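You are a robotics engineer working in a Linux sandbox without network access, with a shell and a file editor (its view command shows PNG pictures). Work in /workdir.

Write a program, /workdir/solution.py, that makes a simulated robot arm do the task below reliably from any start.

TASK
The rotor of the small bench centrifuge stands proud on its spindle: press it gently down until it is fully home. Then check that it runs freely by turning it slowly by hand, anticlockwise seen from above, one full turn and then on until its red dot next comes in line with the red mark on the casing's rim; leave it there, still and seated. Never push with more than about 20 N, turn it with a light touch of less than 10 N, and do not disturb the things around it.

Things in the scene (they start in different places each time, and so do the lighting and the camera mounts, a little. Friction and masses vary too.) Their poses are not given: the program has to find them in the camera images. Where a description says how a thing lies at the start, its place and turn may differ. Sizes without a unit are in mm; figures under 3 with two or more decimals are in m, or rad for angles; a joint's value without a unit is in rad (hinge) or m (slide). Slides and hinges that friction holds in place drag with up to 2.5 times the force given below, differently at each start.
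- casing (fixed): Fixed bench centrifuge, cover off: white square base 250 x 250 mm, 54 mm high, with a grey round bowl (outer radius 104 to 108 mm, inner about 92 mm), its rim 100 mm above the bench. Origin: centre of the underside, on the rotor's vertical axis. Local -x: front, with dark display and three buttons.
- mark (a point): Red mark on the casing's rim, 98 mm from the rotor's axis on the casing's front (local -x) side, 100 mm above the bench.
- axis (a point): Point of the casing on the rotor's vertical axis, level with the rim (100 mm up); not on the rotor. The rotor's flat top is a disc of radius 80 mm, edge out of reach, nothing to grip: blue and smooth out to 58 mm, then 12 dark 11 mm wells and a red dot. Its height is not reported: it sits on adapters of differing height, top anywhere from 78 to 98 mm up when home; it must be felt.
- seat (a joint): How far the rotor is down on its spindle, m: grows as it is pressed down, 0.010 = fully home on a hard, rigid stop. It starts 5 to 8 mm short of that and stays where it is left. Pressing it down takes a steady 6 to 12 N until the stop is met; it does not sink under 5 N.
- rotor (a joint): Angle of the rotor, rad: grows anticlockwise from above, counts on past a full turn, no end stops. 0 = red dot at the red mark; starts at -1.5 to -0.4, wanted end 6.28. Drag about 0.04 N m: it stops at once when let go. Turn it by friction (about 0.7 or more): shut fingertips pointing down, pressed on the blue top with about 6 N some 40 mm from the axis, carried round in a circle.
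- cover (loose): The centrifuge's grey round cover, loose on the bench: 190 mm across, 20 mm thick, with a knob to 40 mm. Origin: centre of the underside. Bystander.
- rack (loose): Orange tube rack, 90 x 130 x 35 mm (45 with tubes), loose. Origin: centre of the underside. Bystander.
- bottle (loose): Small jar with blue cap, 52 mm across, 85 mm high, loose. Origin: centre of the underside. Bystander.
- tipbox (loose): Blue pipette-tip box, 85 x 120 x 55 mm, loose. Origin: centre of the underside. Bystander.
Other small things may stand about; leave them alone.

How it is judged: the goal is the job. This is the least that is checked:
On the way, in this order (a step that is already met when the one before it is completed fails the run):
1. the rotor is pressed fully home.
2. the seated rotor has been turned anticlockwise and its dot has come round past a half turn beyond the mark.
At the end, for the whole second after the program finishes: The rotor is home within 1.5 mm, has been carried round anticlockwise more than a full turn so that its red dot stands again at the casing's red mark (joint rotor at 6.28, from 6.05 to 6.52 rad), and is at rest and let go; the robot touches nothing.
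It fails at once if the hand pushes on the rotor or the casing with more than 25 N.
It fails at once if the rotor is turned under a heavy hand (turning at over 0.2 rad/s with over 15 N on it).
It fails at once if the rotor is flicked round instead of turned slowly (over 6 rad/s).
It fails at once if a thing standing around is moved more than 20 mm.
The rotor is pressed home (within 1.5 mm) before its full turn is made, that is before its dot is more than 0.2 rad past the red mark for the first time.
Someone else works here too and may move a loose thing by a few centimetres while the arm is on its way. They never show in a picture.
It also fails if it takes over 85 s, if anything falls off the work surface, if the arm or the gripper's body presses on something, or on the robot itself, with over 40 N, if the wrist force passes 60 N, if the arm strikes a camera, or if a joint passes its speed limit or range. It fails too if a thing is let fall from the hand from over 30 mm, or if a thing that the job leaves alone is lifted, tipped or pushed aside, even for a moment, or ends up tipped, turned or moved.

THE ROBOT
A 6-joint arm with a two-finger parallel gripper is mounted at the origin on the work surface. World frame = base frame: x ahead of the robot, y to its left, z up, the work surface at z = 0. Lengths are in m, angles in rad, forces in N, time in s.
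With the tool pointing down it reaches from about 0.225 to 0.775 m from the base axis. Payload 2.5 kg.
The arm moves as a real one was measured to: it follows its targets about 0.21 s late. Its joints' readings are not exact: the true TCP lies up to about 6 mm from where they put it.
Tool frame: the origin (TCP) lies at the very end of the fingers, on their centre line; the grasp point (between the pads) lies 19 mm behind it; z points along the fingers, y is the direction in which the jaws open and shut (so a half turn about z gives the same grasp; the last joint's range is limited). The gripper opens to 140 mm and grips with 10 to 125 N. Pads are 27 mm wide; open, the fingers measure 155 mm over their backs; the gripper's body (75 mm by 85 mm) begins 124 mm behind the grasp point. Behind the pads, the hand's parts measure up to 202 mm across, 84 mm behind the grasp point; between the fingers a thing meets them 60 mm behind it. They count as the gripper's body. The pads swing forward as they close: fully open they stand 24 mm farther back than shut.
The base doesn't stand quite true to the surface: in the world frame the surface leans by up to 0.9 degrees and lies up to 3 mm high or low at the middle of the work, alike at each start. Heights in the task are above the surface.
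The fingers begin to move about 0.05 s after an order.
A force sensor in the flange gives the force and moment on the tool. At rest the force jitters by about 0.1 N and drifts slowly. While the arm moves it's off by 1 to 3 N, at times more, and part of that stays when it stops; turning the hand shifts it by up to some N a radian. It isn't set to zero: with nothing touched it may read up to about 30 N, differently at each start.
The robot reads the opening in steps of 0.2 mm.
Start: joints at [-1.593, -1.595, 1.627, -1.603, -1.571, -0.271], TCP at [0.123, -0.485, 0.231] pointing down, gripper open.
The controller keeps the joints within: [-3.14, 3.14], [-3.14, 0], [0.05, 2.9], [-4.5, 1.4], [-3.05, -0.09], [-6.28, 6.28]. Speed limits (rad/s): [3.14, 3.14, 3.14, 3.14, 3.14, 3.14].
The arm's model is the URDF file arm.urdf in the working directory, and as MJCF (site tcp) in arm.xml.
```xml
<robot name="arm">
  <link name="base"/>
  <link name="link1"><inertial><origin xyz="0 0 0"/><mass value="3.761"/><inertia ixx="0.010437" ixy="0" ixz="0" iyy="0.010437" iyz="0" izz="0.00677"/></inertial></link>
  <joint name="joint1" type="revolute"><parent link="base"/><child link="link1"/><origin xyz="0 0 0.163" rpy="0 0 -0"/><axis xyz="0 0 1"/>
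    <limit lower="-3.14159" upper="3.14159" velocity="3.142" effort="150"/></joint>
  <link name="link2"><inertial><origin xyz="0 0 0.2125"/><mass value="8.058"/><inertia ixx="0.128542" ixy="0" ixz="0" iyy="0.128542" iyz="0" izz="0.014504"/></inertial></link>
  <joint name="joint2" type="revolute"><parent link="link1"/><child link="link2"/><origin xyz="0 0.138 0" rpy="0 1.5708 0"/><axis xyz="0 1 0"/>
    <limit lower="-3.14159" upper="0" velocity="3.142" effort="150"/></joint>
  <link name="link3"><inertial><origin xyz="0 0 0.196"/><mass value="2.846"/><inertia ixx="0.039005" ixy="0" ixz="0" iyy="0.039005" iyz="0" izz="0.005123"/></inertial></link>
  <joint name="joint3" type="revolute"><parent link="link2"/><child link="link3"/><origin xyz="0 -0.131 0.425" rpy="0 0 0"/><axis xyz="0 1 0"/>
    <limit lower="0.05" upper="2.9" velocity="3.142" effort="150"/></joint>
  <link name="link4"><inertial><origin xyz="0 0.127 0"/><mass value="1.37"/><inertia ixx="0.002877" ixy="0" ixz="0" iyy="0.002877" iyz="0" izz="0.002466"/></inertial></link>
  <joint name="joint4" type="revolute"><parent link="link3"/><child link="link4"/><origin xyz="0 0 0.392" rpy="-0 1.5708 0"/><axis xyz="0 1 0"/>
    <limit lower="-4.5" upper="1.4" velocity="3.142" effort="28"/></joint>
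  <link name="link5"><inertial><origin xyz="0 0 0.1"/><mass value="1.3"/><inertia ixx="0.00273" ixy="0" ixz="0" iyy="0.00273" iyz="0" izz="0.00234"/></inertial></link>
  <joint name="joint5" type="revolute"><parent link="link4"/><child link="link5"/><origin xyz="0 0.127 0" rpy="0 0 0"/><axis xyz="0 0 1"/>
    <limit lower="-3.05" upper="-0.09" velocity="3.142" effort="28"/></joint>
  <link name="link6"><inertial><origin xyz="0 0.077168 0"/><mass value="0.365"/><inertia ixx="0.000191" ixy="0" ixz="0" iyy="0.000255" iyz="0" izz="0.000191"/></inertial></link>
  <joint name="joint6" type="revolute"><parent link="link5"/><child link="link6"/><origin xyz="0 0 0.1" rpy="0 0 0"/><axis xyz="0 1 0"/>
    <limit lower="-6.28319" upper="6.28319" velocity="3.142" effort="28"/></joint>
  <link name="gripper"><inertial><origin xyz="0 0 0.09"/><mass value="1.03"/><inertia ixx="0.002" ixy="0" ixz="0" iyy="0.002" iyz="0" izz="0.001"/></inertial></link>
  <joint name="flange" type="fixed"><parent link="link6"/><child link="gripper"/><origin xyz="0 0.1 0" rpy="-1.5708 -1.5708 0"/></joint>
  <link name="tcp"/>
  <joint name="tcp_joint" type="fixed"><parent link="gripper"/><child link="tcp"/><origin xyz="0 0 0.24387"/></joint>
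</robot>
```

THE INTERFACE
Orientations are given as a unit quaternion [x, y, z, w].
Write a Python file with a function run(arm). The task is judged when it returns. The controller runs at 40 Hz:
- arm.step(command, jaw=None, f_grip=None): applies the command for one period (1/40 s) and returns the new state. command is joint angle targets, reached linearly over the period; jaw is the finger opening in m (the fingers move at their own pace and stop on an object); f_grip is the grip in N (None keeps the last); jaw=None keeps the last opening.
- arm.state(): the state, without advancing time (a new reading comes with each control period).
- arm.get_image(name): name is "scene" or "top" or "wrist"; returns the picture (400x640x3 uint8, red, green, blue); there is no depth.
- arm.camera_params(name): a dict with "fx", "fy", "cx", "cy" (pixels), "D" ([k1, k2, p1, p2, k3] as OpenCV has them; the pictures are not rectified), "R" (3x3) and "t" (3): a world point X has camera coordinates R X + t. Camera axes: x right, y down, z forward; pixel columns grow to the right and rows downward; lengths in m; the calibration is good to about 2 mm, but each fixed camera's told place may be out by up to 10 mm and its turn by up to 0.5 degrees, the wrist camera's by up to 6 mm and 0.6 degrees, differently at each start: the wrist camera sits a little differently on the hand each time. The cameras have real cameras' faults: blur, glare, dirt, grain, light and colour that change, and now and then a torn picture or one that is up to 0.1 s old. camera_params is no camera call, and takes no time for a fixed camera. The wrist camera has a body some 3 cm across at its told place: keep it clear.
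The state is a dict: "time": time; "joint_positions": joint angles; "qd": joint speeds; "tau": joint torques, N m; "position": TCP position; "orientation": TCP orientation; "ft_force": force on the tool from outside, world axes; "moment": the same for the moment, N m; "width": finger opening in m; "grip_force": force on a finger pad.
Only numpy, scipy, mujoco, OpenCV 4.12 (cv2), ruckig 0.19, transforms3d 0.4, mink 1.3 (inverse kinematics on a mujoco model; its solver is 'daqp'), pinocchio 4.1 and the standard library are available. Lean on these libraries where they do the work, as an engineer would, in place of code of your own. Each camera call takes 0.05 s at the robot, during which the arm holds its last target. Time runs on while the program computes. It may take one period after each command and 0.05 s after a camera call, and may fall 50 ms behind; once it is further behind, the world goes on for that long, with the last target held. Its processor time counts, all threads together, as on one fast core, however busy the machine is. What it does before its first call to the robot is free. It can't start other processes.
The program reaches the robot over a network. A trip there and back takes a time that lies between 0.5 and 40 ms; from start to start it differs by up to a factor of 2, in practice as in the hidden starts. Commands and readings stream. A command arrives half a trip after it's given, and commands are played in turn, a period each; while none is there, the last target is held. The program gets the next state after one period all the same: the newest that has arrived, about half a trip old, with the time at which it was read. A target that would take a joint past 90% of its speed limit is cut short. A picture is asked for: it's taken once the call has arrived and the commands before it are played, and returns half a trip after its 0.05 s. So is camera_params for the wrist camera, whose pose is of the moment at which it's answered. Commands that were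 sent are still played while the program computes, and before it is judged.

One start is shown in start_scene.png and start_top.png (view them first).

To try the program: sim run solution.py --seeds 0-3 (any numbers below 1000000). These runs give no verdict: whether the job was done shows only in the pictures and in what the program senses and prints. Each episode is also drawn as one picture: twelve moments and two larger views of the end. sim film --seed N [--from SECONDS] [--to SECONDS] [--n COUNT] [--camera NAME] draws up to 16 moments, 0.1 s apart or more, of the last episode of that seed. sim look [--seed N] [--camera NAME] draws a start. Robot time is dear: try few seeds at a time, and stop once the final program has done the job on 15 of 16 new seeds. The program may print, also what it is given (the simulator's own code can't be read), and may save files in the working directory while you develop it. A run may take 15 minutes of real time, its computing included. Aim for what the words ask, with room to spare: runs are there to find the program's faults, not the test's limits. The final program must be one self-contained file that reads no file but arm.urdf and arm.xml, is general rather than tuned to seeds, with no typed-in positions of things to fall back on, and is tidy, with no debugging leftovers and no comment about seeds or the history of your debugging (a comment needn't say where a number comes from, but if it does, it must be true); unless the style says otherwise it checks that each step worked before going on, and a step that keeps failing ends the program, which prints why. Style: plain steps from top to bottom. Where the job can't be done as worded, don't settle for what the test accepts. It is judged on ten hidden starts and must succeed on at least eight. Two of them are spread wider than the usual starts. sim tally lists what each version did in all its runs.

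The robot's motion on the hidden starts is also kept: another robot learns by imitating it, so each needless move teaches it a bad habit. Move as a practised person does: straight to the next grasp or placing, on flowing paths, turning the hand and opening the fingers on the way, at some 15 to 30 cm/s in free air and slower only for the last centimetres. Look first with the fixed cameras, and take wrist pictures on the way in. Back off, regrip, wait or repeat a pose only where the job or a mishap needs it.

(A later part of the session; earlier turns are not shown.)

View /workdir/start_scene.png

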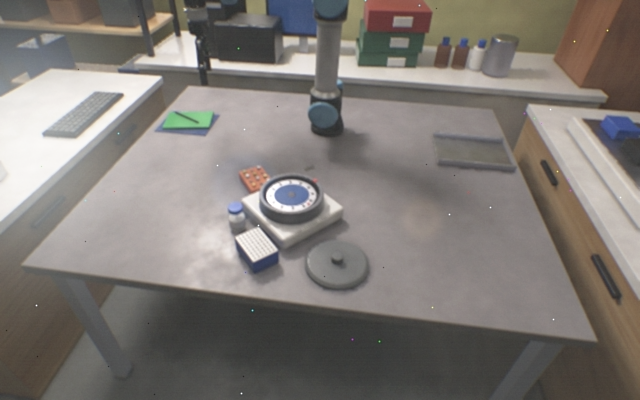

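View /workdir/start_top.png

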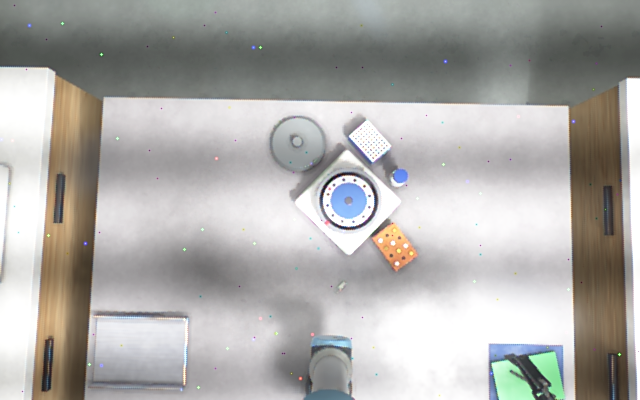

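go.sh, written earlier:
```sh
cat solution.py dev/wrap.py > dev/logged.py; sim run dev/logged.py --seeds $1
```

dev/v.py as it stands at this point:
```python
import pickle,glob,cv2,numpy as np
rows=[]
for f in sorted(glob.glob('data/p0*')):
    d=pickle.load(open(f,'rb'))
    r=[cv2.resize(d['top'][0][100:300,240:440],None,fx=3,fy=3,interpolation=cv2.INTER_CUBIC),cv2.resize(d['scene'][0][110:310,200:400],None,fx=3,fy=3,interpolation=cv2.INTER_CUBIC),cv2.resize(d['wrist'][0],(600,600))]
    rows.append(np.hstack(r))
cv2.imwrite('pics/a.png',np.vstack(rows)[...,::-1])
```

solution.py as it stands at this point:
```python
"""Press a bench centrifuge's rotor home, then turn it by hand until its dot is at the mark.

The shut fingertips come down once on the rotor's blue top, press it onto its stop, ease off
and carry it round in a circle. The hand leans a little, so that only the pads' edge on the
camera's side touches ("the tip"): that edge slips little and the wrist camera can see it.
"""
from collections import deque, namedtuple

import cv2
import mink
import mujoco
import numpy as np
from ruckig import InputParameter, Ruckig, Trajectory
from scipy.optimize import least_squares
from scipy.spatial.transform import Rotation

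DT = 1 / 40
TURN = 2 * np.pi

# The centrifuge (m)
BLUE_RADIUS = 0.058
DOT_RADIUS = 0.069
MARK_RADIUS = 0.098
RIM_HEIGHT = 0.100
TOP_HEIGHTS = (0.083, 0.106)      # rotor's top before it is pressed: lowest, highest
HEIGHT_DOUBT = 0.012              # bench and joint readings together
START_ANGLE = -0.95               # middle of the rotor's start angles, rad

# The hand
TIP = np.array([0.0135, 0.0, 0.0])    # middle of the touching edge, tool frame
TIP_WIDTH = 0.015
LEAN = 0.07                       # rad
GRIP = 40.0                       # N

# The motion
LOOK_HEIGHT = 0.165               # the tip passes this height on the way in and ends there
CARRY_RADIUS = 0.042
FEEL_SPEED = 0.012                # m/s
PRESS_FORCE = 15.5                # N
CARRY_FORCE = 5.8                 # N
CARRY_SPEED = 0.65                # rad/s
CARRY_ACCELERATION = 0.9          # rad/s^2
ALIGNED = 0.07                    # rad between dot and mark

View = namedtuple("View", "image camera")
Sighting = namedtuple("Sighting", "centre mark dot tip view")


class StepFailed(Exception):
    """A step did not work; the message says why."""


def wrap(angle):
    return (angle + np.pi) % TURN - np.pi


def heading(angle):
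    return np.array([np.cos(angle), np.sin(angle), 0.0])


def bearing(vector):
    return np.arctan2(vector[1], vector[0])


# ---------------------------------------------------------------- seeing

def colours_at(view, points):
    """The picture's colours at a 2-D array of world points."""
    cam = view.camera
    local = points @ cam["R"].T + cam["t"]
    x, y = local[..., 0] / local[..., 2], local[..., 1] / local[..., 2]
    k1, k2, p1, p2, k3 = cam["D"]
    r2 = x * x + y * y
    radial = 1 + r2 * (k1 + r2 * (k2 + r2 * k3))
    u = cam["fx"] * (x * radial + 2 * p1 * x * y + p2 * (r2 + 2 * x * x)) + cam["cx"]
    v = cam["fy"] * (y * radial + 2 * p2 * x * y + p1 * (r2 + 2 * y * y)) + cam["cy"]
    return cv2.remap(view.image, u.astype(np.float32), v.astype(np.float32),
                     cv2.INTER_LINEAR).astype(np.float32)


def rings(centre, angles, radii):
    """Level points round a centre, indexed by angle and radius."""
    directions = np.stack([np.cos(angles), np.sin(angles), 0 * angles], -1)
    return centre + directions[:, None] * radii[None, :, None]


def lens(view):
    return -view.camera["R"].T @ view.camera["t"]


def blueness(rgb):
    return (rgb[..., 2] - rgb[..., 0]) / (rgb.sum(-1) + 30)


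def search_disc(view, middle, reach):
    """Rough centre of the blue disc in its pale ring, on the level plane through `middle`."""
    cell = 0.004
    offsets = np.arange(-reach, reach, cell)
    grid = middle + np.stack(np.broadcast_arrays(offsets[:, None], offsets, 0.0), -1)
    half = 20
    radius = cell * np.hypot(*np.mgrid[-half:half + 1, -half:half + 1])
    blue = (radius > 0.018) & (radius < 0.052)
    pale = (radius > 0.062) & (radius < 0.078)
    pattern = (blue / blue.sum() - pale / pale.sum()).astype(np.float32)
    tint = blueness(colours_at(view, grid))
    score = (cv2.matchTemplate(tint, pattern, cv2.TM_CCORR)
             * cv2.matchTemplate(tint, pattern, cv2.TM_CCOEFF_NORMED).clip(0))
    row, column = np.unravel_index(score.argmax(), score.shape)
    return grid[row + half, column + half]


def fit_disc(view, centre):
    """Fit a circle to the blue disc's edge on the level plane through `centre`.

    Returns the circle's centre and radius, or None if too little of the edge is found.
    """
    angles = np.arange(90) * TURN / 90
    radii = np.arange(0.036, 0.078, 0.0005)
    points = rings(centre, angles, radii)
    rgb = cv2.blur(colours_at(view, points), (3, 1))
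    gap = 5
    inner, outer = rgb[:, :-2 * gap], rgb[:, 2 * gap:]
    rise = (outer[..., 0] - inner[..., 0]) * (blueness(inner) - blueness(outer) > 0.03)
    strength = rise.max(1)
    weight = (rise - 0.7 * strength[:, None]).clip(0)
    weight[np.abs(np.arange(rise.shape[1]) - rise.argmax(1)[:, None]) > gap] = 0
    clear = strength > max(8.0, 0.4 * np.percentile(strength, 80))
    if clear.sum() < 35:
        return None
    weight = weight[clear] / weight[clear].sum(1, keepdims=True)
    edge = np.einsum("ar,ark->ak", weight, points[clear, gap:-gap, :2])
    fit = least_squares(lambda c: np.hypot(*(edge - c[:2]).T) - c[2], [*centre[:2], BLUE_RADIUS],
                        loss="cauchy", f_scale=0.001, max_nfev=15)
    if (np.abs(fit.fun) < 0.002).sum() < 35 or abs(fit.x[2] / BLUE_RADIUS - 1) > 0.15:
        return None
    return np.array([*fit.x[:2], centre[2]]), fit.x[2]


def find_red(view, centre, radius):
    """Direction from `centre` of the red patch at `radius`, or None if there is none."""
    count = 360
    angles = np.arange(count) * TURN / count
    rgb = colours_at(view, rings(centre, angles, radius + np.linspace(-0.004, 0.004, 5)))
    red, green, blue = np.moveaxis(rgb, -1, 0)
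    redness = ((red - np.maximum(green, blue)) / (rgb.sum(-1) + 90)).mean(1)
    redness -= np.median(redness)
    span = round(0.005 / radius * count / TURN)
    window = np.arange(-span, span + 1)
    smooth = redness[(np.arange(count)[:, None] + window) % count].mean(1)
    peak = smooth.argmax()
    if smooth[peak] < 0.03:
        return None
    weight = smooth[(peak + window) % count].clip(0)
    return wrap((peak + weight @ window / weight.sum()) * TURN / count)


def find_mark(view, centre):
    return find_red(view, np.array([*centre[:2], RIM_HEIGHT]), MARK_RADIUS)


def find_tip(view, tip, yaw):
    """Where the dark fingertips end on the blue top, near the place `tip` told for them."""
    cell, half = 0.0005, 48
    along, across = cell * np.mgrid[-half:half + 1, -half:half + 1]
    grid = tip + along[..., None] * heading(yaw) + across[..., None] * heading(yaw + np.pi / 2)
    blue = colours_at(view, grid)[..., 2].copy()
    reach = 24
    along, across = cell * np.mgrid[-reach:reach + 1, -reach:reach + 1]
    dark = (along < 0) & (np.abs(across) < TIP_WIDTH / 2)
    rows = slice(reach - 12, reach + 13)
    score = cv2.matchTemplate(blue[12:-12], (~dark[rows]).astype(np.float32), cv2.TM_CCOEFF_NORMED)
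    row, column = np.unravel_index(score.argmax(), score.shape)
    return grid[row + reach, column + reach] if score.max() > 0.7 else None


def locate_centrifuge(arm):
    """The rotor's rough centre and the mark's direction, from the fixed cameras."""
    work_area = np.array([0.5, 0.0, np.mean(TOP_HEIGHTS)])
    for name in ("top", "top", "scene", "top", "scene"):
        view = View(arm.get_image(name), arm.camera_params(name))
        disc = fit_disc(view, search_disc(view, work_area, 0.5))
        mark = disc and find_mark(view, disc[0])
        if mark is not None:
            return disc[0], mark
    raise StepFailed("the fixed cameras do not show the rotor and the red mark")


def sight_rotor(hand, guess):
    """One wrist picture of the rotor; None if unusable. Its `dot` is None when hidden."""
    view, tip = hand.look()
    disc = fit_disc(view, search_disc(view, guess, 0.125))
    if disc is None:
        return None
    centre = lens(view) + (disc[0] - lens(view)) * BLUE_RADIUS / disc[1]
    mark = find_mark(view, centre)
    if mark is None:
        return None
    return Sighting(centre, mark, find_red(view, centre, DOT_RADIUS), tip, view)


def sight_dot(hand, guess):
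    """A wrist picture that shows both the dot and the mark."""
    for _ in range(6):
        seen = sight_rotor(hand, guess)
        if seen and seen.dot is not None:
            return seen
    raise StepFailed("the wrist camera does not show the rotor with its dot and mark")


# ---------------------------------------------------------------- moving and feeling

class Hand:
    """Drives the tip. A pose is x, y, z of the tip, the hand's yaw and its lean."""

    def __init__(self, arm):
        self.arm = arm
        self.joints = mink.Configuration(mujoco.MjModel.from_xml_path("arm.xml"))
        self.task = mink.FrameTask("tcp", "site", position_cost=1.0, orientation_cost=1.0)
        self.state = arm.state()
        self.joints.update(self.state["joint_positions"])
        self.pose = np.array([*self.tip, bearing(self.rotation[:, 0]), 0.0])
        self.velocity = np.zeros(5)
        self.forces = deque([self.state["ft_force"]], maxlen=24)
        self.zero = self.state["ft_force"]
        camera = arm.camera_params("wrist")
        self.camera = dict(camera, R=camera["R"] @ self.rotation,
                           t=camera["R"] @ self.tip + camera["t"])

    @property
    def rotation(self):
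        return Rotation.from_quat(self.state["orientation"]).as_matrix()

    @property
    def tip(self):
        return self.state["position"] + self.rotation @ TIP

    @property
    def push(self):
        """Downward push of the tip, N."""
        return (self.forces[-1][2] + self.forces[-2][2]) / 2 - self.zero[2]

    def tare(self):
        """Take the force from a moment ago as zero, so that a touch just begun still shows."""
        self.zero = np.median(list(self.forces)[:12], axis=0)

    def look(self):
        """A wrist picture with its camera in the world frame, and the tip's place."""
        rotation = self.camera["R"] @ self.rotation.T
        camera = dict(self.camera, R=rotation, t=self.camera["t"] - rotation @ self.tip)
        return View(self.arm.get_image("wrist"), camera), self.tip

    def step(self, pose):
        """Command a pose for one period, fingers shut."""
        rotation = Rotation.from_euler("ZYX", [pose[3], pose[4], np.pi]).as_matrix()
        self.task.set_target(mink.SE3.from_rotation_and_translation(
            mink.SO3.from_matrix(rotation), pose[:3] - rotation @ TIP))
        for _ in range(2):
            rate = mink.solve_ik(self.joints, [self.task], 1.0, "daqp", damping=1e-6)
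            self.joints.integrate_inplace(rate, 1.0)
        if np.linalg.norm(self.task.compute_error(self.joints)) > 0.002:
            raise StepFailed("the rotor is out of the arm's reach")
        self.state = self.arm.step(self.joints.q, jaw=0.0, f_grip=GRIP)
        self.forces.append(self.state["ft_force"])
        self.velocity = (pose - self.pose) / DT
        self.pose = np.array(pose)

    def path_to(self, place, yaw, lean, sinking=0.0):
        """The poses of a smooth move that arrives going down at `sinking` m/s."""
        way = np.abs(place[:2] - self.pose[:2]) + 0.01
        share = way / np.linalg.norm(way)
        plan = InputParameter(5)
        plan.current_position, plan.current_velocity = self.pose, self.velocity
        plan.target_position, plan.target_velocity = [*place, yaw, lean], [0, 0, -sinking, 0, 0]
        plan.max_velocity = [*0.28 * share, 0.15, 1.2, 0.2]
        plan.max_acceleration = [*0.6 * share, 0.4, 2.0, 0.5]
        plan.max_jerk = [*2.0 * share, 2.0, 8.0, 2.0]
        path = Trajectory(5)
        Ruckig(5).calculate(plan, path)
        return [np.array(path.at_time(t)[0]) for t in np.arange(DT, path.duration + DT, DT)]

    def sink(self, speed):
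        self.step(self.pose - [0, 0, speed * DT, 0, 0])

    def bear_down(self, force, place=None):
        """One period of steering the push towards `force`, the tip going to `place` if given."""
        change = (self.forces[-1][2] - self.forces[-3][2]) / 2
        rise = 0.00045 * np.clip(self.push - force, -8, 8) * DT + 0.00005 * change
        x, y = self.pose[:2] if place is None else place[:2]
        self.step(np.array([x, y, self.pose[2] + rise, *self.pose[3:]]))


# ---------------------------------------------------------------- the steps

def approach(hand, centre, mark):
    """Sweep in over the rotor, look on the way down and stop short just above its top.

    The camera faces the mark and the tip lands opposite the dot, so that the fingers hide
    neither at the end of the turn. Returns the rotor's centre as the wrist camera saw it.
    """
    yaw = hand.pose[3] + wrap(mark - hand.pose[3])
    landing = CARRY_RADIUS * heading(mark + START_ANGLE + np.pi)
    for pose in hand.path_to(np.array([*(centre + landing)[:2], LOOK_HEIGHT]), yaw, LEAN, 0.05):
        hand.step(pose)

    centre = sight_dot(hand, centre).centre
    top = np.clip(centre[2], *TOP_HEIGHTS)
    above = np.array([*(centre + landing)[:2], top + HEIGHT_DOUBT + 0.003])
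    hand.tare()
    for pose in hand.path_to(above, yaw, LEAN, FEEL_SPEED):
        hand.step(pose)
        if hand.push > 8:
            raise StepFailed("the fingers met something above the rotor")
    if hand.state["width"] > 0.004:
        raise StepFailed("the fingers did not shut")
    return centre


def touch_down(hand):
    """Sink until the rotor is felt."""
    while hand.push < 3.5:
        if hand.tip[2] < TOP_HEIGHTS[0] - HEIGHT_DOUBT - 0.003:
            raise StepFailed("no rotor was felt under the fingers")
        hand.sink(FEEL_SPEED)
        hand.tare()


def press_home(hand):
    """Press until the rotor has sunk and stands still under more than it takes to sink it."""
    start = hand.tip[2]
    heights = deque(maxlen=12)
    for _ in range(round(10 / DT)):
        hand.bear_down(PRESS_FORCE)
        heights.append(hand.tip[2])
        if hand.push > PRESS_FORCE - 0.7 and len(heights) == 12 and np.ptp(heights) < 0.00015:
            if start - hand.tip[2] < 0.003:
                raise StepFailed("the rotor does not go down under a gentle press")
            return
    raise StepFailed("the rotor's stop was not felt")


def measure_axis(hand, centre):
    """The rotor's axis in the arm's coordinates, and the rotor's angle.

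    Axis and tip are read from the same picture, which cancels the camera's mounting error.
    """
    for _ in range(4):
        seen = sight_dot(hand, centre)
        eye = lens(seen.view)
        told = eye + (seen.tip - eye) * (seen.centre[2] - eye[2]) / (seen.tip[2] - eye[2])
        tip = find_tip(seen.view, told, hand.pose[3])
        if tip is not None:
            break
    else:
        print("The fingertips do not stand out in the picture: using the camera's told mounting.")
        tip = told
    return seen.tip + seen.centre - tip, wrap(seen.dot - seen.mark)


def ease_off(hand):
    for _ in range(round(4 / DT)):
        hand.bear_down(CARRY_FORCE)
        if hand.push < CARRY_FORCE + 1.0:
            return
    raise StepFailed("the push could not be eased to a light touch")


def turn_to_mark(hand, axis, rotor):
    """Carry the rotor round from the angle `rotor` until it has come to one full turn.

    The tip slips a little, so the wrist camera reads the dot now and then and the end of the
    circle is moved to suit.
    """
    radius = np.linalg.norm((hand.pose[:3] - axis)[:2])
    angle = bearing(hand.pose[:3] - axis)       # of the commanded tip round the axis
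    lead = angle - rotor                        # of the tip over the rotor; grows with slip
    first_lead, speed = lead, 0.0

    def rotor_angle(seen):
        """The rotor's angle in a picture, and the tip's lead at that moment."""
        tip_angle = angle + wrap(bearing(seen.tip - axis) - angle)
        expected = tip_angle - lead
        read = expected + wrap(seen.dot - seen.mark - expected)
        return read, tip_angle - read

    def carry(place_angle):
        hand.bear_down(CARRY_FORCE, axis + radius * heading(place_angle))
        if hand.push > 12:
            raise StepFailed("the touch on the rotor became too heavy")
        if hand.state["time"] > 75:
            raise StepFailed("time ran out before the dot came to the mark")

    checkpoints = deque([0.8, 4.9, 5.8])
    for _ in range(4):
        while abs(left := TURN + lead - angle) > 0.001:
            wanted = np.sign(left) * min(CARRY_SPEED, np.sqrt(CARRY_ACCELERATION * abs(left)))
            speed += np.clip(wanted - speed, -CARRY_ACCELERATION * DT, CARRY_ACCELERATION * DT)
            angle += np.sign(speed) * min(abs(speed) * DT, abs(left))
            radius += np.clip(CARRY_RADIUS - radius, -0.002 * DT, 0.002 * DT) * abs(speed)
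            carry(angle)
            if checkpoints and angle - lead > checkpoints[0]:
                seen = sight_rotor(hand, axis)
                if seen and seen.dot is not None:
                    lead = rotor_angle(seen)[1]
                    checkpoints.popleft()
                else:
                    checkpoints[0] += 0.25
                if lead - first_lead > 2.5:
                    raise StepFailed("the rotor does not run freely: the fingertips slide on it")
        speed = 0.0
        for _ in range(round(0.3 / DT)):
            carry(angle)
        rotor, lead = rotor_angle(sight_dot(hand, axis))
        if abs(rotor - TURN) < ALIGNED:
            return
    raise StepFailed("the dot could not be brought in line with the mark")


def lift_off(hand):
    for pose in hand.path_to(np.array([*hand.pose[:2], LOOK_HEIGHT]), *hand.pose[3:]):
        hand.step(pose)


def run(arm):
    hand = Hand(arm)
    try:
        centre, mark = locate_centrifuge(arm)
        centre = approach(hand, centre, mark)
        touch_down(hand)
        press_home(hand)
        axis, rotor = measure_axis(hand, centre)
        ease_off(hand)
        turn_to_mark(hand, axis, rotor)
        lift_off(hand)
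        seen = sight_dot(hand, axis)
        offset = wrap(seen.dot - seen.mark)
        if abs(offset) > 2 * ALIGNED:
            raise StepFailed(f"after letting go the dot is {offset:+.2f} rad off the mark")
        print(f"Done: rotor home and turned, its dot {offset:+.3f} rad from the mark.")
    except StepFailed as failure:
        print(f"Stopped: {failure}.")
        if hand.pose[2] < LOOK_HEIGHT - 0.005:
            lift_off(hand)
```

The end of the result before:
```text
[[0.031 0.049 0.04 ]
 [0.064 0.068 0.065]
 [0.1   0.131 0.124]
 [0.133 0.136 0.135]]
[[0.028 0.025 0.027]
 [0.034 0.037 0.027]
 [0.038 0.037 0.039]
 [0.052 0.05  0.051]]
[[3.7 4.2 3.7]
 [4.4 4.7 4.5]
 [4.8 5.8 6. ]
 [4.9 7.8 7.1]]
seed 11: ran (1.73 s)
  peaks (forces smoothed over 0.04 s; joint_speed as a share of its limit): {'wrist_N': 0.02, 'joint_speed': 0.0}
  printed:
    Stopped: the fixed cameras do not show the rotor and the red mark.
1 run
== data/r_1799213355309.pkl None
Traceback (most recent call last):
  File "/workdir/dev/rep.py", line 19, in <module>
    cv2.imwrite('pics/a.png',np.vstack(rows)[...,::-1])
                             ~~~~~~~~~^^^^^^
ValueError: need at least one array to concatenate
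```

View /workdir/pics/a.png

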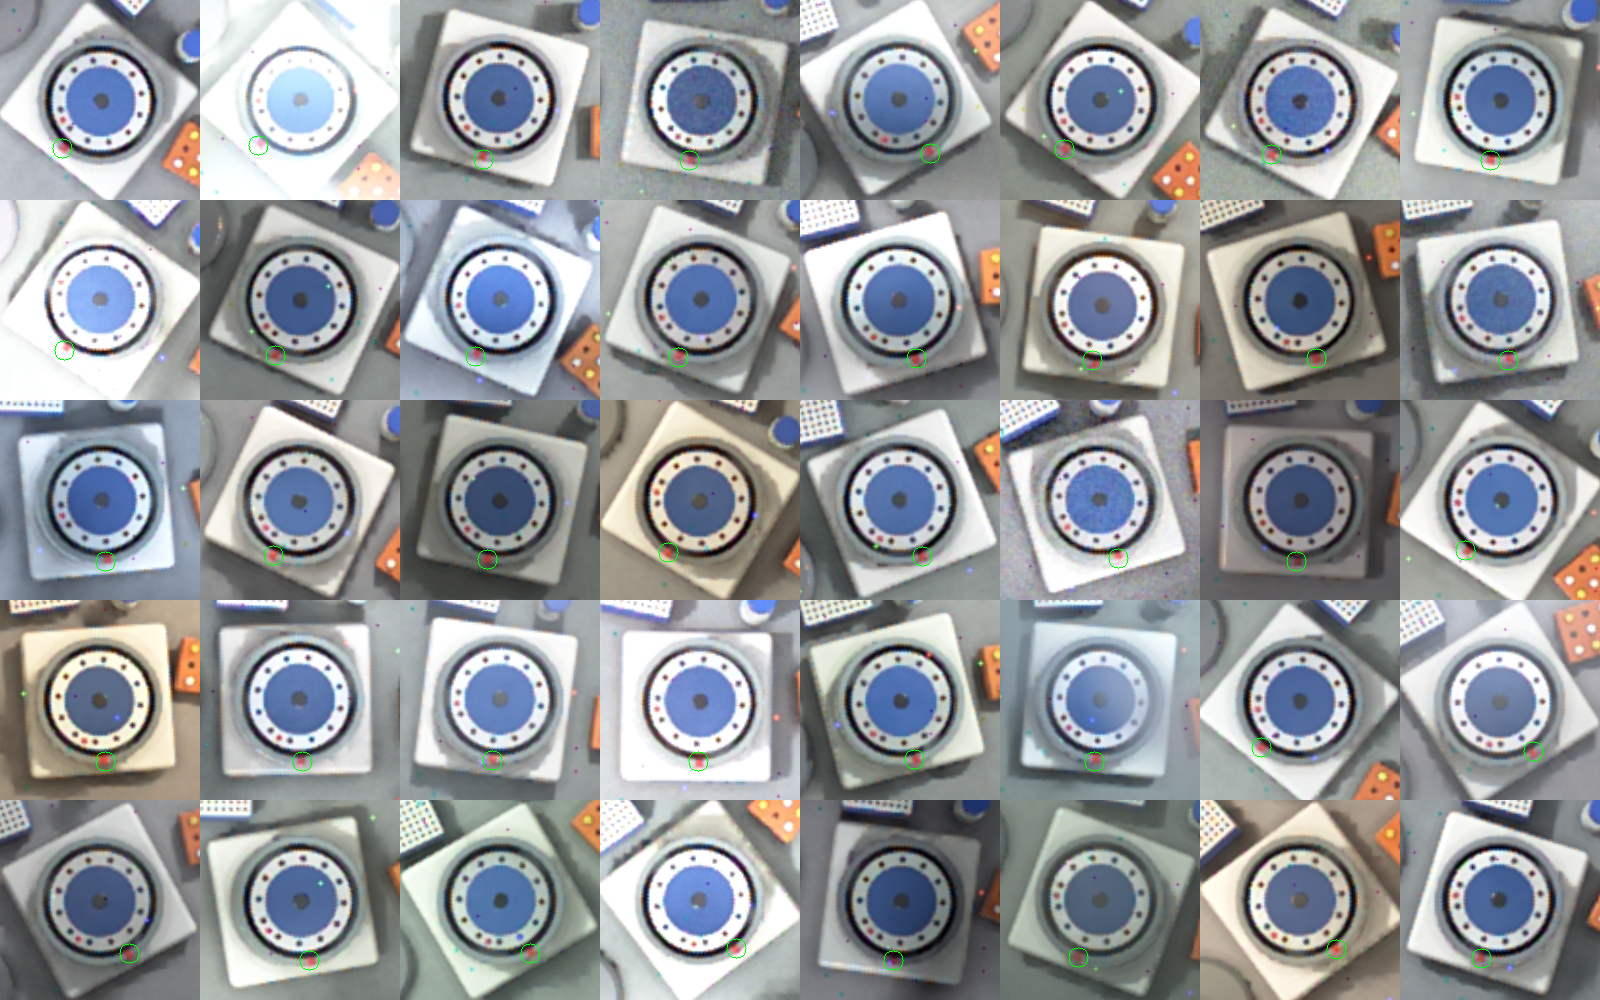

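```bash
cd /workdir; python - <<'E'
import re
s=open('solution.py').read()
s=s.replace('''    red, green, blue = np.moveaxis(rgb, -1, 0)
    redness = ((red - np.maximum(green, blue)) / (rgb.sum(-1) + 90)).mean(1)
''','''    redness = ((rgb[..., 0] - rgb[..., 1]) / (rgb.sum(-1) + 90)).mean(1)
''')
s=s.replace('''    if smooth[peak] < 0.03:
''','''    runner_up = np.roll(smooth, -peak)[4 * span:-4 * span].max()
    if smooth[peak] < max(0.015, 2 * runner_up):
''')
open('solution.py','w').write(s)
E
for s in $(seq 10 33); do f=$(sim look --seed $s --camera scene | awk '{print $2}'); mv $f looks/scene_$s.png; done
cat > dev/ts.py <<'E'
import sys,pickle,glob,cv2,numpy as np,time
sys.path.insert(0,'.'); import solution as S
d=pickle.load(open(sorted(glob.glob('data/p0*'))[0],'rb')); o=[]
L,I,_,_=pickle.load(open('data/r_1799213355309.pkl','rb'))
ims=[(i[0],i[2]) for i in I]+[('scene',cv2.imread(f)[...,::-1].copy()) for f in sorted(glob.glob('looks/scene*'))]
for n,im in ims:
    v=S.View(im,d[n+'_p'])
    c=S.search_disc(v,np.array([.5,0,.095]),.5); D=S.fit_disc(v,c); m=D and S.find_mark(v,D[0])
    print(n,c.round(3),D and (D[0].round(3),round(D[1],4)),m and round(np.degrees(S.wrap(m-np.pi))))
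    g=np.arange(-.16,.16,.0016); P=c+np.stack(np.broadcast_arrays(-g[:,None],-g,0.),-1); im=S.colours_at(v,P).astype(np.uint8)
    if m is not None: cv2.circle(im,(int(100-np.sin(m)*.098/.0016),int(100-np.cos(m)*.098/.0016)),10,(0,255,0),1)
    o.append(im)
while len(o)%8:o.append(o[0]*0)
cv2.imwrite('pics/a.png',np.vstack([np.hstack(o[i:i+8]) for i in range(0,len(o),8)])[...,::-1])
E
python dev/ts.py
```

View /workdir/pics/a.png

```text
top [ 0.6   -0.1    0.095] (array([ 0.601, -0.1  ,  0.095]), np.float64(0.054)) -43
top [ 0.6   -0.1    0.095] (array([ 0.6  , -0.1  ,  0.095]), np.float64(0.0532)) -43
scene [ 0.88  -0.132  0.095] None None
top [ 0.6   -0.1    0.095] (array([ 0.6  , -0.1  ,  0.095]), np.float64(0.0541)) -43
scene [ 0.88  -0.132  0.095] None None
scene [ 0.5   -0.032  0.095] (array([ 0.501, -0.033,  0.095]), np.float64(0.0584)) -38
scene [ 0.88  -0.132  0.095] None None
scene [0.516 0.072 0.095] (array([0.517, 0.073, 0.095]), np.float64(0.0555)) -16
scene [0.604 0.148 0.095] (array([0.605, 0.147, 0.095]), np.float64(0.0549)) -9
scene [ 0.468 -0.156  0.095] (array([ 0.468, -0.157,  0.095]), np.float64(0.0571)) 33
scene [0.488 0.16  0.095] (array([0.487, 0.16 , 0.095]), np.float64(0.0572)) -35
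scene [0.568 0.032 0.095] (array([0.567, 0.031, 0.095]), np.float64(0.0563)) -29
scene [ 0.556 -0.012  0.095] (array([ 0.557, -0.012,  0.095]), np.float64(0.0553)) -6
scene [ 0.688 -0.112  0.095] None None
scene [0.516 0.152 0.095] (array([0.515, 0.153, 0.095]), np.float64(0.0544)) -24
scene [ 0.612 -0.084  0.095] (array([ 0.615, -0.084,  0.095]), np.float64(0.0528)) -18
scene [ 0.556 -0.064  0.095] None None
scene [ 0.616 -0.052  0.095] (array([ 0.615, -0.052,  0.095]), np.float64(0.0556)) 16
scene [0.656 0.104 0.095] (array([0.655, 0.104, 0.095]), np.float64(0.0544)) -6
scene [ 0.528 -0.052  0.095] (array([ 0.528, -0.05 ,  0.095]), np.float64(0.0565)) 19
scene [ 0.58  -0.1    0.095] (array([ 0.578, -0.1  ,  0.095]), np.float64(0.0568)) 5
scene [ 0.584 -0.108  0.095] (array([ 0.584, -0.106,  0.095]), np.float64(0.0545)) 8
scene [0.56  0.076 0.095] (array([0.561, 0.075, 0.095]), np.float64(0.0531)) -23
scene [0.52  0.076 0.095] (array([0.52 , 0.079, 0.095]), np.float64(0.0553)) -10
scene [0.54  0.1   0.095] (array([0.541, 0.099, 0.095]), np.float64(0.054)) -31
scene [0.644 0.076 0.095] (array([0.645, 0.078, 0.095]), np.float64(0.055)) 22
scene [ 0.12  -0.012  0.095] None None
scene [ 0.52  -0.092  0.095] (array([ 0.519, -0.091,  0.095]), np.float64(0.0561)) -3
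scene [ 0.608 -0.008  0.095] (array([ 0.608, -0.008,  0.095]), np.float64(0.0547)) None
```

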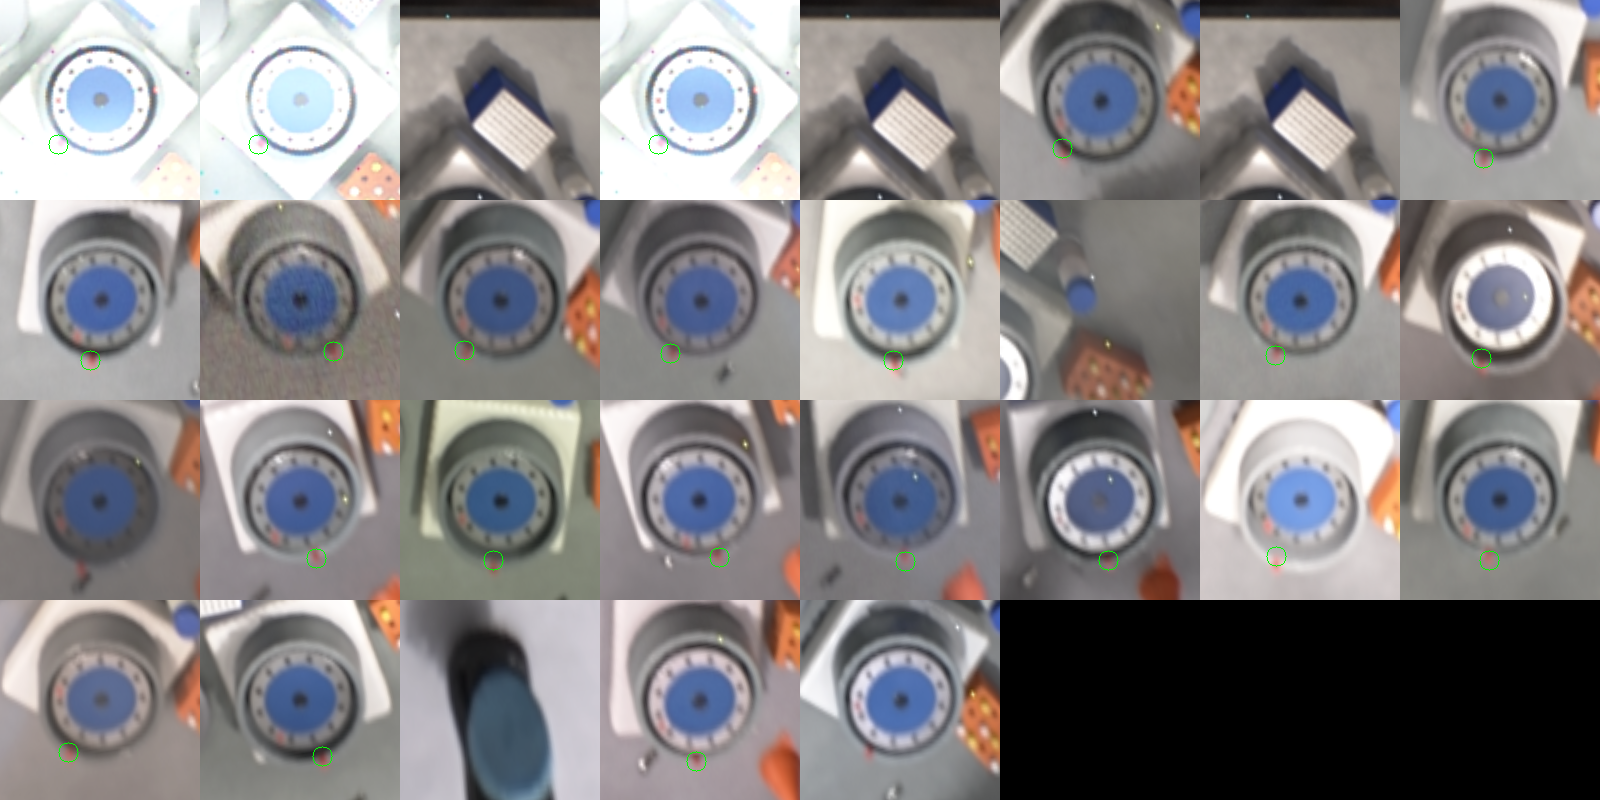

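```bash
cd /workdir; python - <<'E'
s=open('solution.py').read()
s=s.replace('''def search_disc(view, middle, reach):
    """Rough centre of the blue disc in its pale ring, on the level plane through `middle`."""
''','''def find_disc(view, middle, reach):
    """The blue disc in its pale ring on the level plane through `middle`, as fit_disc gives it."""
''')
s=s.replace('''    row, column = np.unravel_index(score.argmax(), score.shape)
    return grid[row + half, column + half]
''','''    for _ in range(8):
        row, column = np.unravel_index(score.argmax(), score.shape)
        disc = fit_disc(view, grid[row + half, column + half])
        if disc:
            return disc
        cv2.circle(score, (int(column), int(row)), half // 2, -1.0, cv2.FILLED)
    return None
''')
s=s.replace("fit_disc(view, search_disc(view, work_area, 0.5))","find_disc(view, work_area, 0.5)").replace("fit_disc(view, search_disc(view, guess, 0.125))","find_disc(view, guess, 0.125)")
s=s.replace('''    """The rotor's rough centre and the mark's direction, from the fixed cameras."""
    work_area = np.array([0.5, 0.0, np.mean(TOP_HEIGHTS)])
    for name in ("top", "top", "scene", "top", "scene"):
        view = View(arm.get_image(name), arm.camera_params(name))
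        disc = find_disc(view, work_area, 0.5)
        mark = disc and find_mark(view, disc[0])
        if mark is not None:
            return disc[0], mark
    raise StepFailed("the fixed cameras do not show the rotor and the red mark")
''','''    """The rotor's rough centre and the mark's direction, from the fixed cameras."""
    work_area = np.array([0.5, 0.0, np.mean(TOP_HEIGHTS)])
    for name in ("top", "top", "scene") * 4:
        view = View(arm.get_image(name), arm.camera_params(name))
        disc = find_disc(view, work_area, 0.5)
        mark = disc and find_mark(view, disc[0])
        if mark is not None:
            return disc[0], mark
    raise StepFailed("the fixed cameras do not show the rotor and the red mark")
''')
# the mark is sought over a band of radii, as its plane's height is only roughly known
s=s.replace('''def find_red(view, centre, radius):
    """Direction from `centre` of the red patch at `radius`, or None if there is none."""
    count = 360
    angles = np.arange(count) * TURN / count
    rgb = colours_at(view, rings(centre, angles, radius + np.linspace(-0.004, 0.004, 5)))
    redness = ((rgb[..., 0] - rgb[..., 1]) / (rgb.sum(-1) + 90)).mean(1)
''','''def find_red(view, centre, radius, slack):
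    """Direction from `centre` of the one red patch within `slack` of `radius`, or None."""
    count = 360
    angles = np.arange(count) * TURN / count
    rgb = colours_at(view, rings(centre, angles, radius + np.arange(-slack, slack + 1e-6, 0.002)))
    redness = (rgb[..., 0] - rgb[..., 1]) / (rgb.sum(-1) + 90)
    redness = cv2.blur(redness, (3, 1))[:, 1:-1].max(1)
''')
s=s.replace("RIM_HEIGHT]), MARK_RADIUS)","RIM_HEIGHT]), MARK_RADIUS, 0.008)").replace("centre, DOT_RADIUS)","centre, DOT_RADIUS, 0.004)")
open('solution.py','w').write(s)
for f in ('dev/ts.py','dev/tv.py'):
    s=open(f).read()
    s=s.replace("c=S.search_disc(v,np.array([.5,0,.095]),.5); D=S.fit_disc(v,c);","D=S.find_disc(v,np.array([.5,0,.095]),.5); c=D[0] if D else np.array([.5,0,.1]);")
    open(f,'w').write(s)
E
python dev/ts.py | awk '{printf "%s ", $NF}'; echo; python dev/tv.py | awk '/looks/{printf "%s ", $(NF-1)} !/looks/'; sh dev/go.sh 11; python dev/rep.py 1 v
```

View /workdir/pics/a.png

```text
None -43 None -43 None None None -16 -9 34 None -30 -6 None -24 -17 None 16 -6 19 5 8 -22 -11 -32 22 None -4 None 
-38 -43 -15 -10 30 -35 -28 -9 -35 -24 -23 -21 16 -7 16 8 6 -26 -12 -31 22 18 -3 -34 5 1 -7 -1 14 -5 -39 33 29 9 30 37 -8 -21 36 -18 (array([ 0.6214, -0.0403,  0.0996]), np.float64(2.76), np.float64(-0.459), array([ 0.0072, -0.0009,  0.    ])) [ 0.6353 -0.0674  0.16  ] 0.008
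(array([ 0.6212, -0.0399,  0.1006]), np.float64(2.76), np.float64(-0.459), array([ 0.0057, -0.0019,  0.    ])) [ 0.6353 -0.0674  0.12  ] 0.006
(array([ 0.6214, -0.0396,  0.0932]), np.float64(2.773), np.float64(-0.469), array([ 0.0048, -0.0015,  0.    ])) [ 0.6357 -0.0672  0.0923] 0.005
(array([ 0.6221, -0.0386,  0.0931]), np.float64(2.773), np.float64(-0.259), array([ 0.0046, -0.002 ,  0.    ])) [ 0.643  -0.0587  0.0931] 0.005
(array([ 0.6212, -0.0382,  0.0938]), np.float64(2.774), np.float64(0.175), array([ 0.0046, -0.002 ,  0.    ])) [ 0.6497 -0.0401  0.0934] 0.006
(array([ 0.6202, -0.0378,  0.0935]), np.float64(2.775), np.float64(0.579), array([ 0.0048, -0.0015,  0.    ])) [ 0.6466 -0.0207  0.0935] 0.005
(array([ 0.6198, -0.0388,  0.0948]), np.float64(2.776), np.float64(0.994), array([ 0.0048, -0.0015,  0.    ])) [ 0.6346 -0.0048  0.0935] 0.005
(array([ 0.6194, -0.0396,  0.095 ]), np.float64(2.776), np.float64(1.398), array([ 0.0048, -0.0015,  0.    ])) [0.6164 0.0033 0.0934] 0.005
(array([ 0.6194, -0.0404,  0.0952]), np.float64(2.776), np.float64(1.848), array([ 0.0048, -0.0015,  0.    ])) [0.5966 0.0017 0.0933] 0.005
(array([ 0.6197, -0.0412,  0.0949]), np.float64(2.774), None, array([ 0.0046, -0.0019,  0.    ])) [ 0.5798 -0.0094  0.0932] 0.006
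(array([ 0.6204, -0.0422,  0.0947]), np.float64(2.773), None, array([ 0.0046, -0.002 ,  0.    ])) [ 0.5707 -0.0276  0.0931] 0.006
(array([ 0.6216, -0.0415,  0.0938]), np.float64(2.76), None, array([ 0.0048, -0.0015,  0.    ])) [ 0.5718 -0.0473  0.0929] 0.005
(array([ 0.6219, -0.0412,  0.0943]), np.float64(2.759), np.float64(-1.781), array([ 0.0048, -0.0015,  0.    ])) [ 0.5817 -0.064   0.0928] 0.005
(array([ 0.6224, -0.0406,  0.094 ]), np.float64(2.759), np.float64(-1.31), array([ 0.0048, -0.0015,  0.    ])) [ 0.5984 -0.074   0.0927] 0.006
(array([ 0.6232, -0.0396,  0.0937]), np.float64(2.759), np.float64(-0.893), array([ 0.0048, -0.0015,  0.    ])) [ 0.6179 -0.0752  0.0928] 0.005
(array([ 0.6224, -0.0389,  0.0931]), np.float64(2.772), np.float64(-0.484), array([ 0.0048, -0.0015,  0.    ])) [ 0.6355 -0.0669  0.093 ] 0.005
(array([ 0.6217, -0.0384,  0.0939]), np.float64(2.773), np.float64(-0.067), array([ 0.0046, -0.002 ,  0.    ])) [ 0.647  -0.0511  0.0933] 0.005
(array([ 0.621 , -0.0394,  0.0944]), np.float64(2.774), np.float64(0.139), array([ 0.0046, -0.002 ,  0.    ])) [ 0.6493 -0.0432  0.0934] 0.004
(array([ 0.6212, -0.0398,  0.0933]), np.float64(2.774), np.float64(0.142), array([ 0.0053, -0.0017,  0.    ])) [ 0.6491 -0.0427  0.1075] 0.004
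seed 11: ran (25.24 s)
  peaks (forces smoothed over 0.04 s; joint_speed as a share of its limit): {'wrist_N': 15.56, 'joint_speed': 0.56}
  printed:
    Stopped: the wrist camera does not show the rotor with its dot and mark.
seed 11 drawn, picture: /workdir/pics/film_5_11.png
1 run
== data/r_1799213442331.pkl (array([ 0.58922399, -0.08254705,  0.0945    ]), np.float64(2.3942696677979924))
  approach      t 0.2-4.1 z 231.2->111.1 fz -1.5..1.6 (end -0.6) lat mean 2.3 max 5.7 tot max 5.7
  touch_down    t 4.1-5.6 z 109.7->87.6 fz -1.5..4.9 (end 4.9) lat mean 0.4 max 1.3 tot max 5.1
  press_home    t 5.6-7.8 z 87.4->81.4 fz 7.3..14.8 (end 14.8) lat mean 3.0 max 4.2 tot max 15.3
  ease_off      t 7.9-8.8 z 81.4->82.2 fz 6.7..15.1 (end 6.7) lat mean 2.6 max 4.1 tot max 15.7
  turn_to_mark  t 8.8-22.3 z 82.3->82.9 fz 4.7..7.4 (end 5.8) lat mean 4.2 max 6.7 tot max 9.8
  lift_off      t 22.8-23.9 z 82.9->159.8 fz -1.8..6.1 (end 0.2) lat mean 1.5 max 4.3 tot max 7.4
  axis [603.3 -82.9  80.5] corr [-5.4  1.7  0.4] hover [608.1 -85.4  86. ]
   appr 3.2 -0.81 slip -0.51 | meas 7.8 -0.80 slip -0.01 | turn 11.6 None | turn 12.1 None | turn 12.5 None | turn 13.0 None | turn 13.5 None | turn 13.9 None | turn 14.4 None | turn 14.9 None | turn 15.3 None | turn 15.8 None | turn 16.3 2.93 slip 0.19 | turn 19.1 -1.45 slip 0.11 | turn 20.5 -0.65 slip 0.14 | turn 22.3 None | turn 22.3 None | turn 22.3 None | turn 22.3 None | turn 22.3 None | turn 22.3 None
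appro 0.20 [ 126.5 -497.7  231.2] [-1.32  0.  ] [ 0.8 -5.3  0.1]
appro 0.40 [ 128.5 -496.   229.1] [-1.33  0.  ] [ 1.1 -5.6 -0.2]
appro 0.60 [ 142.7 -484.4  224.8] [-1.4   0.01] [ 0.4 -5.4 -0.3]
appro 0.80 [ 174.1 -458.7  220.4] [-1.55  0.01] [ 0.3 -6.5 -0.4]
appro 1.00 [ 214.  -426.1  216.1] [-1.77  0.02] [-0.3 -5.8  0.6]
appro 1.20 [ 254.7 -392.9  211.7] [-2.01  0.02] [ 0.5 -5.1 -0.2]
appro 1.40 [ 295.3 -359.8  207.3] [-2.25  0.03] [-0.1 -6.4 -1.6]
appro 1.60 [ 336.  -326.6  203. ] [-2.49  0.03] [-2.8 -4.1  0. ]
appro 1.80 [ 376.6 -293.5  198.6] [-2.73  0.04] [-1.5 -4.5  0.4]
appro 2.00 [ 417.3 -260.3  194.3] [-2.97  0.04] [-1.4 -3.3 -0.3]
appro 2.20 [ 457.9 -227.2  189.9] [-3.21  0.05] [-1.3 -2.7 -1.9]
appro 2.40 [ 498.6 -194.   185.5] [-3.45  0.05] [-0.9 -3.3 -0.1]
appro 2.60 [ 538.4 -161.6  181.2] [-3.67  0.06] [-1.6 -0.6  0.6]
appro 2.80 [ 568.9 -136.5  176.8] [-3.81  0.06] [ 2.1 -2.4  0.4]
appro 3.00 [ 582.2 -125.6  172.4] [-3.88  0.07] [ 0.4  0.8 -0.1]
appro 3.28 [ 583.9 -124.2  164.5] [-3.89  0.07] [ 0.4 -0.2 -0.8]
appro 3.48 [ 586.2 -124.7  151.8] [-3.89  0.07] [0.4 0.3 0.7]
appro 3.68 [ 592.6 -125.5  129.5] [-3.89  0.07] [-0.5  0.7  0.9]
appro 3.88 [ 599.1 -126.3  109.1] [-3.89  0.07] [ 0.4  1.  -0.4]
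appro 4.08 [ 602.8 -127.   101.6] [-3.89  0.07] [ 0.  -0.6 -0.6]
touch 4.28 [ 602.8 -127.    99.2] [-3.89  0.07] [-0.   0.  -0.9]
touch 4.48 [ 602.8 -127.    96.8] [-3.89  0.07] [0.4 0.4 0.2]
touch 4.68 [ 602.8 -127.    94.4] [-3.89  0.07] [ 0.6  0.1 -0.2]
touch 4.88 [ 602.8 -127.    92. ] [-3.89  0.07] [0.5 0.2 0. ]
touch 5.08 [ 602.8 -127.    89.6] [-3.89  0.07] [-0.1 -0.3  0.1]
touch 5.28 [ 602.8 -127.    87.2] [-3.89  0.07] [0.3 0.  0. ]
touch 5.48 [ 602.8 -127.    84.8] [-3.89  0.07] [ 0.1  0.2 -0.3]
press 5.68 [ 602.8 -127.    83.6] [-3.89  0.07] [-2.5  1.9  9.8]
press 5.88 [ 602.8 -127.    83.1] [-3.89  0.07] [-1.6  1.1  9.7]
press 6.08 [ 602.8 -127.    82.6] [-3.89  0.07] [-2.2  1.6  9.7]
press 6.28 [ 602.8 -127.    82.1] [-3.89  0.07] [-2.   1.6  9.6]
press 6.48 [ 602.8 -127.    81.5] [-3.89  0.07] [-2.1  2.   9.5]
press 6.68 [ 602.8 -127.    81. ] [-3.89  0.07] [-2.1  2.1  9.6]
press 6.88 [ 602.8 -127.    80.5] [-3.89  0.07] [-2.3  1.8  9.8]
press 7.08 [ 602.8 -127.    79.9] [-3.89  0.07] [-2.1  2.3  9.6]
press 7.28 [ 602.8 -127.    79.4] [-3.89  0.07] [-2.3  2.7 11.3]
press 7.48 [ 602.8 -127.    79.2] [-3.89  0.07] [-2.8  2.9 13.1]
press 7.68 [ 602.8 -127.    79.1] [-3.89  0.07] [-2.6  2.6 14.3]
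ease_ 7.97 [ 602.8 -127.    79.2] [-3.89  0.07] [-2.9  3.  15. ]
ease_ 8.17 [ 602.8 -127.    79.9] [-3.89  0.07] [-2.   2.8 13.7]
ease_ 8.37 [ 602.8 -127.    80.4] [-3.89  0.07] [-0.9  1.8 10.6]
ease_ 8.57 [ 602.8 -127.    80.6] [-3.89  0.07] [-0.2  1.5  8. ]
ease_ 8.77 [ 602.8 -127.    80.6] [-3.89  0.07] [0.1 1.5 6.6]
turn_ 8.97 [ 603.5 -127.    80.7] [-3.89  0.07] [0.  1.5 6.3]
turn_ 9.17 [ 605.8 -126.8   80.8] [-3.89  0.07] [-2.7  1.2  7.4]
turn_ 9.37 [ 609.6 -126.3   80.9] [-3.89  0.07] [-3.3  1.5  7. ]
turn_ 9.57 [ 614.8 -124.9   80.9] [-3.89  0.07] [-3.7  1.1  6.4]
turn_ 9.77 [ 620.  -122.9   81. ] [-3.89  0.07] [-3.5  1.6  6.9]
turn_ 9.97 [ 624.9 -120.1   81.1] [-3.89  0.07] [-4.2  1.   6.9]
turn_ 10.17 [ 629.4 -116.8   81.2] [-3.89  0.07] [-3.4 -0.1  6.9]
turn_ 10.37 [ 633.4 -113.    81.2] [-3.89  0.07] [-3.3 -0.1  5.2]
turn_ 10.57 [ 636.8 -108.7   81.2] [-3.89  0.07] [-2.6 -0.8  5.6]
turn_ 10.77 [ 639.7 -104.    81.2] [-3.89  0.07] [-2.4 -1.9  5.7]
turn_ 10.97 [642.1 -99.1  81.2] [-3.89  0.07] [-1.6 -2.1  6.6]
turn_ 11.17 [643.9 -93.9  81.3] [-3.89  0.07] [-2.1 -2.   6. ]
turn_ 11.37 [645.  -88.6  81.3] [-3.89  0.07] [-1.2 -2.5  6.1]
turn_ 11.57 [645.3 -83.1  81.3] [-3.89  0.07] [-1.  -2.6  6. ]
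turn_ 11.85 [645.  -77.7  81.3] [-3.89  0.07] [-0.6 -3.1  6.4]
turn_ 12.05 [644.  -72.3  81.4] [-3.89  0.07] [ 0.9 -2.4  5.8]
turn_ 12.32 [642.3 -67.1  81.3] [-3.89  0.07] [ 1.8 -2.5  5.4]
turn_ 12.53 [639.9 -62.2  81.3] [-3.89  0.07] [ 1.8 -2.3  5.7]
turn_ 12.81 [636.9 -57.7  81.2] [-3.89  0.07] [ 3.1 -2.   5.5]
turn_ 13.09 [633.3 -53.5  81.3] [-3.89  0.07] [ 3.9 -0.4  6. ]
turn_ 13.29 [629.3 -49.9  81.3] [-3.89  0.07] [ 3.8 -0.3  6. ]
turn_ 13.57 [624.8 -46.8  81.2] [-3.89  0.07] [4.  0.8 5.5]
turn_ 13.77 [619.9 -44.3  81.2] [-3.89  0.07] [4.4 1.6 5.5]
turn_ 14.05 [614.8 -42.5  81.2] [-3.89  0.07] [3.4 2.7 5.8]
turn_ 14.25 [609.4 -41.4  81.2] [-3.89  0.07] [4.3 3.1 6.1]
turn_ 14.53 [604.  -40.9  81.2] [-3.89  0.07] [3.6 2.5 5.9]
turn_ 14.73 [598.6 -41.2  81.2] [-3.89  0.07] [3.3 3.8 5.9]
turn_ 15.02 [593.2 -42.2  81.2] [-3.89  0.07] [2.6 3.8 5.7]
turn_ 15.22 [588.  -43.8  81.2] [-3.89  0.07] [1.9 4.4 5.6]
turn_ 15.50 [583.  -46.1  81.2] [-3.89  0.07] [1.2 4.3 5.7]
turn_ 15.70 [578.5 -49.1  81.2] [-3.89  0.07] [1.5 4.6 6.2]
turn_ 15.98 [574.3 -52.6  81.2] [-3.89  0.07] [0.6 5.1 5.6]
turn_ 16.18 [570.6 -56.6  81.1] [-3.89  0.07] [0.8 4.9 5.6]
turn_ 16.47 [567.5 -61.1  81.1] [-3.89  0.07] [-1.   4.8  5.6]
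turn_ 16.67 [564.9 -65.9  81.1] [-3.89  0.07] [-0.9  4.5  5.6]
turn_ 16.87 [563.1 -71.   81.1] [-3.89  0.07] [-1.2  4.6  6. ]
turn_ 17.07 [561.9 -76.4  81. ] [-3.89  0.07] [-1.8  3.4  5.2]
turn_ 17.27 [561.4 -81.8  81. ] [-3.89  0.07] [-1.9  3.2  5.1]
turn_ 17.47 [561.6 -87.3  81. ] [-3.89  0.07] [-2.   2.8  5. ]
turn_ 17.67 [562.5 -92.6  80.9] [-3.89  0.07] [-1.2  2.6  5. ]
turn_ 17.87 [564.1 -97.8  80.9] [-3.89  0.07] [-1.6  2.3  6.1]
turn_ 18.07 [ 566.4 -102.8   80.9] [-3.89  0.07] [-1.   2.6  4.8]
turn_ 18.27 [ 569.2 -107.4   80.8] [-3.89  0.07] [-0.8  2.8  5.3]
turn_ 18.47 [ 572.7 -111.7   80.8] [-3.89  0.07] [-1.4  3.2  5.3]
turn_ 18.67 [ 576.7 -115.4   80.8] [-3.89  0.07] [-0.5  3.9  5.5]
turn_ 18.87 [ 581.1 -118.6   80.8] [-3.89  0.07] [-0.4  4.3  6.4]
turn_ 19.07 [ 585.9 -121.1   80.8] [-3.89  0.07] [-0.9  4.7  6. ]
turn_ 19.35 [ 591.  -123.1   80.9] [-3.89  0.07] [-1.6  5.5  6.5]
turn_ 19.55 [ 596.3 -124.3   80.9] [-3.89  0.07] [-2.3  5.5  6.6]
turn_ 19.75 [ 601.8 -124.9   81. ] [-3.89  0.07] [-2.2  5.1  6.3]
turn_ 19.95 [ 607.2 -124.7   81. ] [-3.89  0.07] [-2.9  5.2  6.7]
turn_ 20.15 [ 612.6 -123.9   81.1] [-3.89  0.07] [-3.6  5.1  6.6]
turn_ 20.35 [ 617.8 -122.3   81.2] [-3.89  0.07] [-4.6  4.8  7.2]
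turn_ 20.62 [ 622.8 -120.1   81.3] [-3.89  0.07] [-4.7  2.9  6.8]
turn_ 20.82 [ 627.3 -117.4   81.4] [-3.89  0.07] [-6.1  3.   6.9]
turn_ 21.02 [ 630.8 -114.7   81.4] [-3.89  0.07] [-5.3  2.3  6.2]
turn_ 21.23 [ 633.4 -112.2   81.5] [-3.89  0.07] [-4.9  1.2  6.4]
turn_ 21.43 [ 635.4 -110.1   81.5] [-3.89  0.07] [-4.4  0.9  6.1]
turn_ 21.62 [ 636.7 -108.4   81.5] [-3.89  0.07] [-5.   0.2  5.8]
turn_ 21.82 [ 637.5 -107.3   81.5] [-3.89  0.07] [-4.9  0.3  5.9]
turn_ 22.02 [ 637.8 -106.9   81.5] [-3.89  0.07] [-4.7  0.1  5.8]
turn_ 22.23 [ 637.8 -106.9   81.5] [-3.89  0.07] [-4.3 -0.1  5.6]
lift_ 22.91 [ 637.8 -106.9   82.1] [-3.89  0.07] [-4.3 -0.1  6.4]
lift_ 23.11 [ 637.8 -106.9   92.1] [-3.89  0.07] [ 0.4  0.2 -1.4]
lift_ 23.31 [ 637.8 -106.9  116.7] [-3.89  0.07] [ 0.3  0.4 -1. ]
lift_ 23.51 [ 637.8 -106.9  144.9] [-3.89  0.07] [-0.5  1.  -1.6]
lift_ 23.71 [ 637.8 -106.9  161.8] [-3.89  0.07] [-0.5  0.6 -0.5]
lift_ 23.91 [ 637.8 -106.9  165. ] [-3.89  0.07] [-0.1  0.3  0.1]
```

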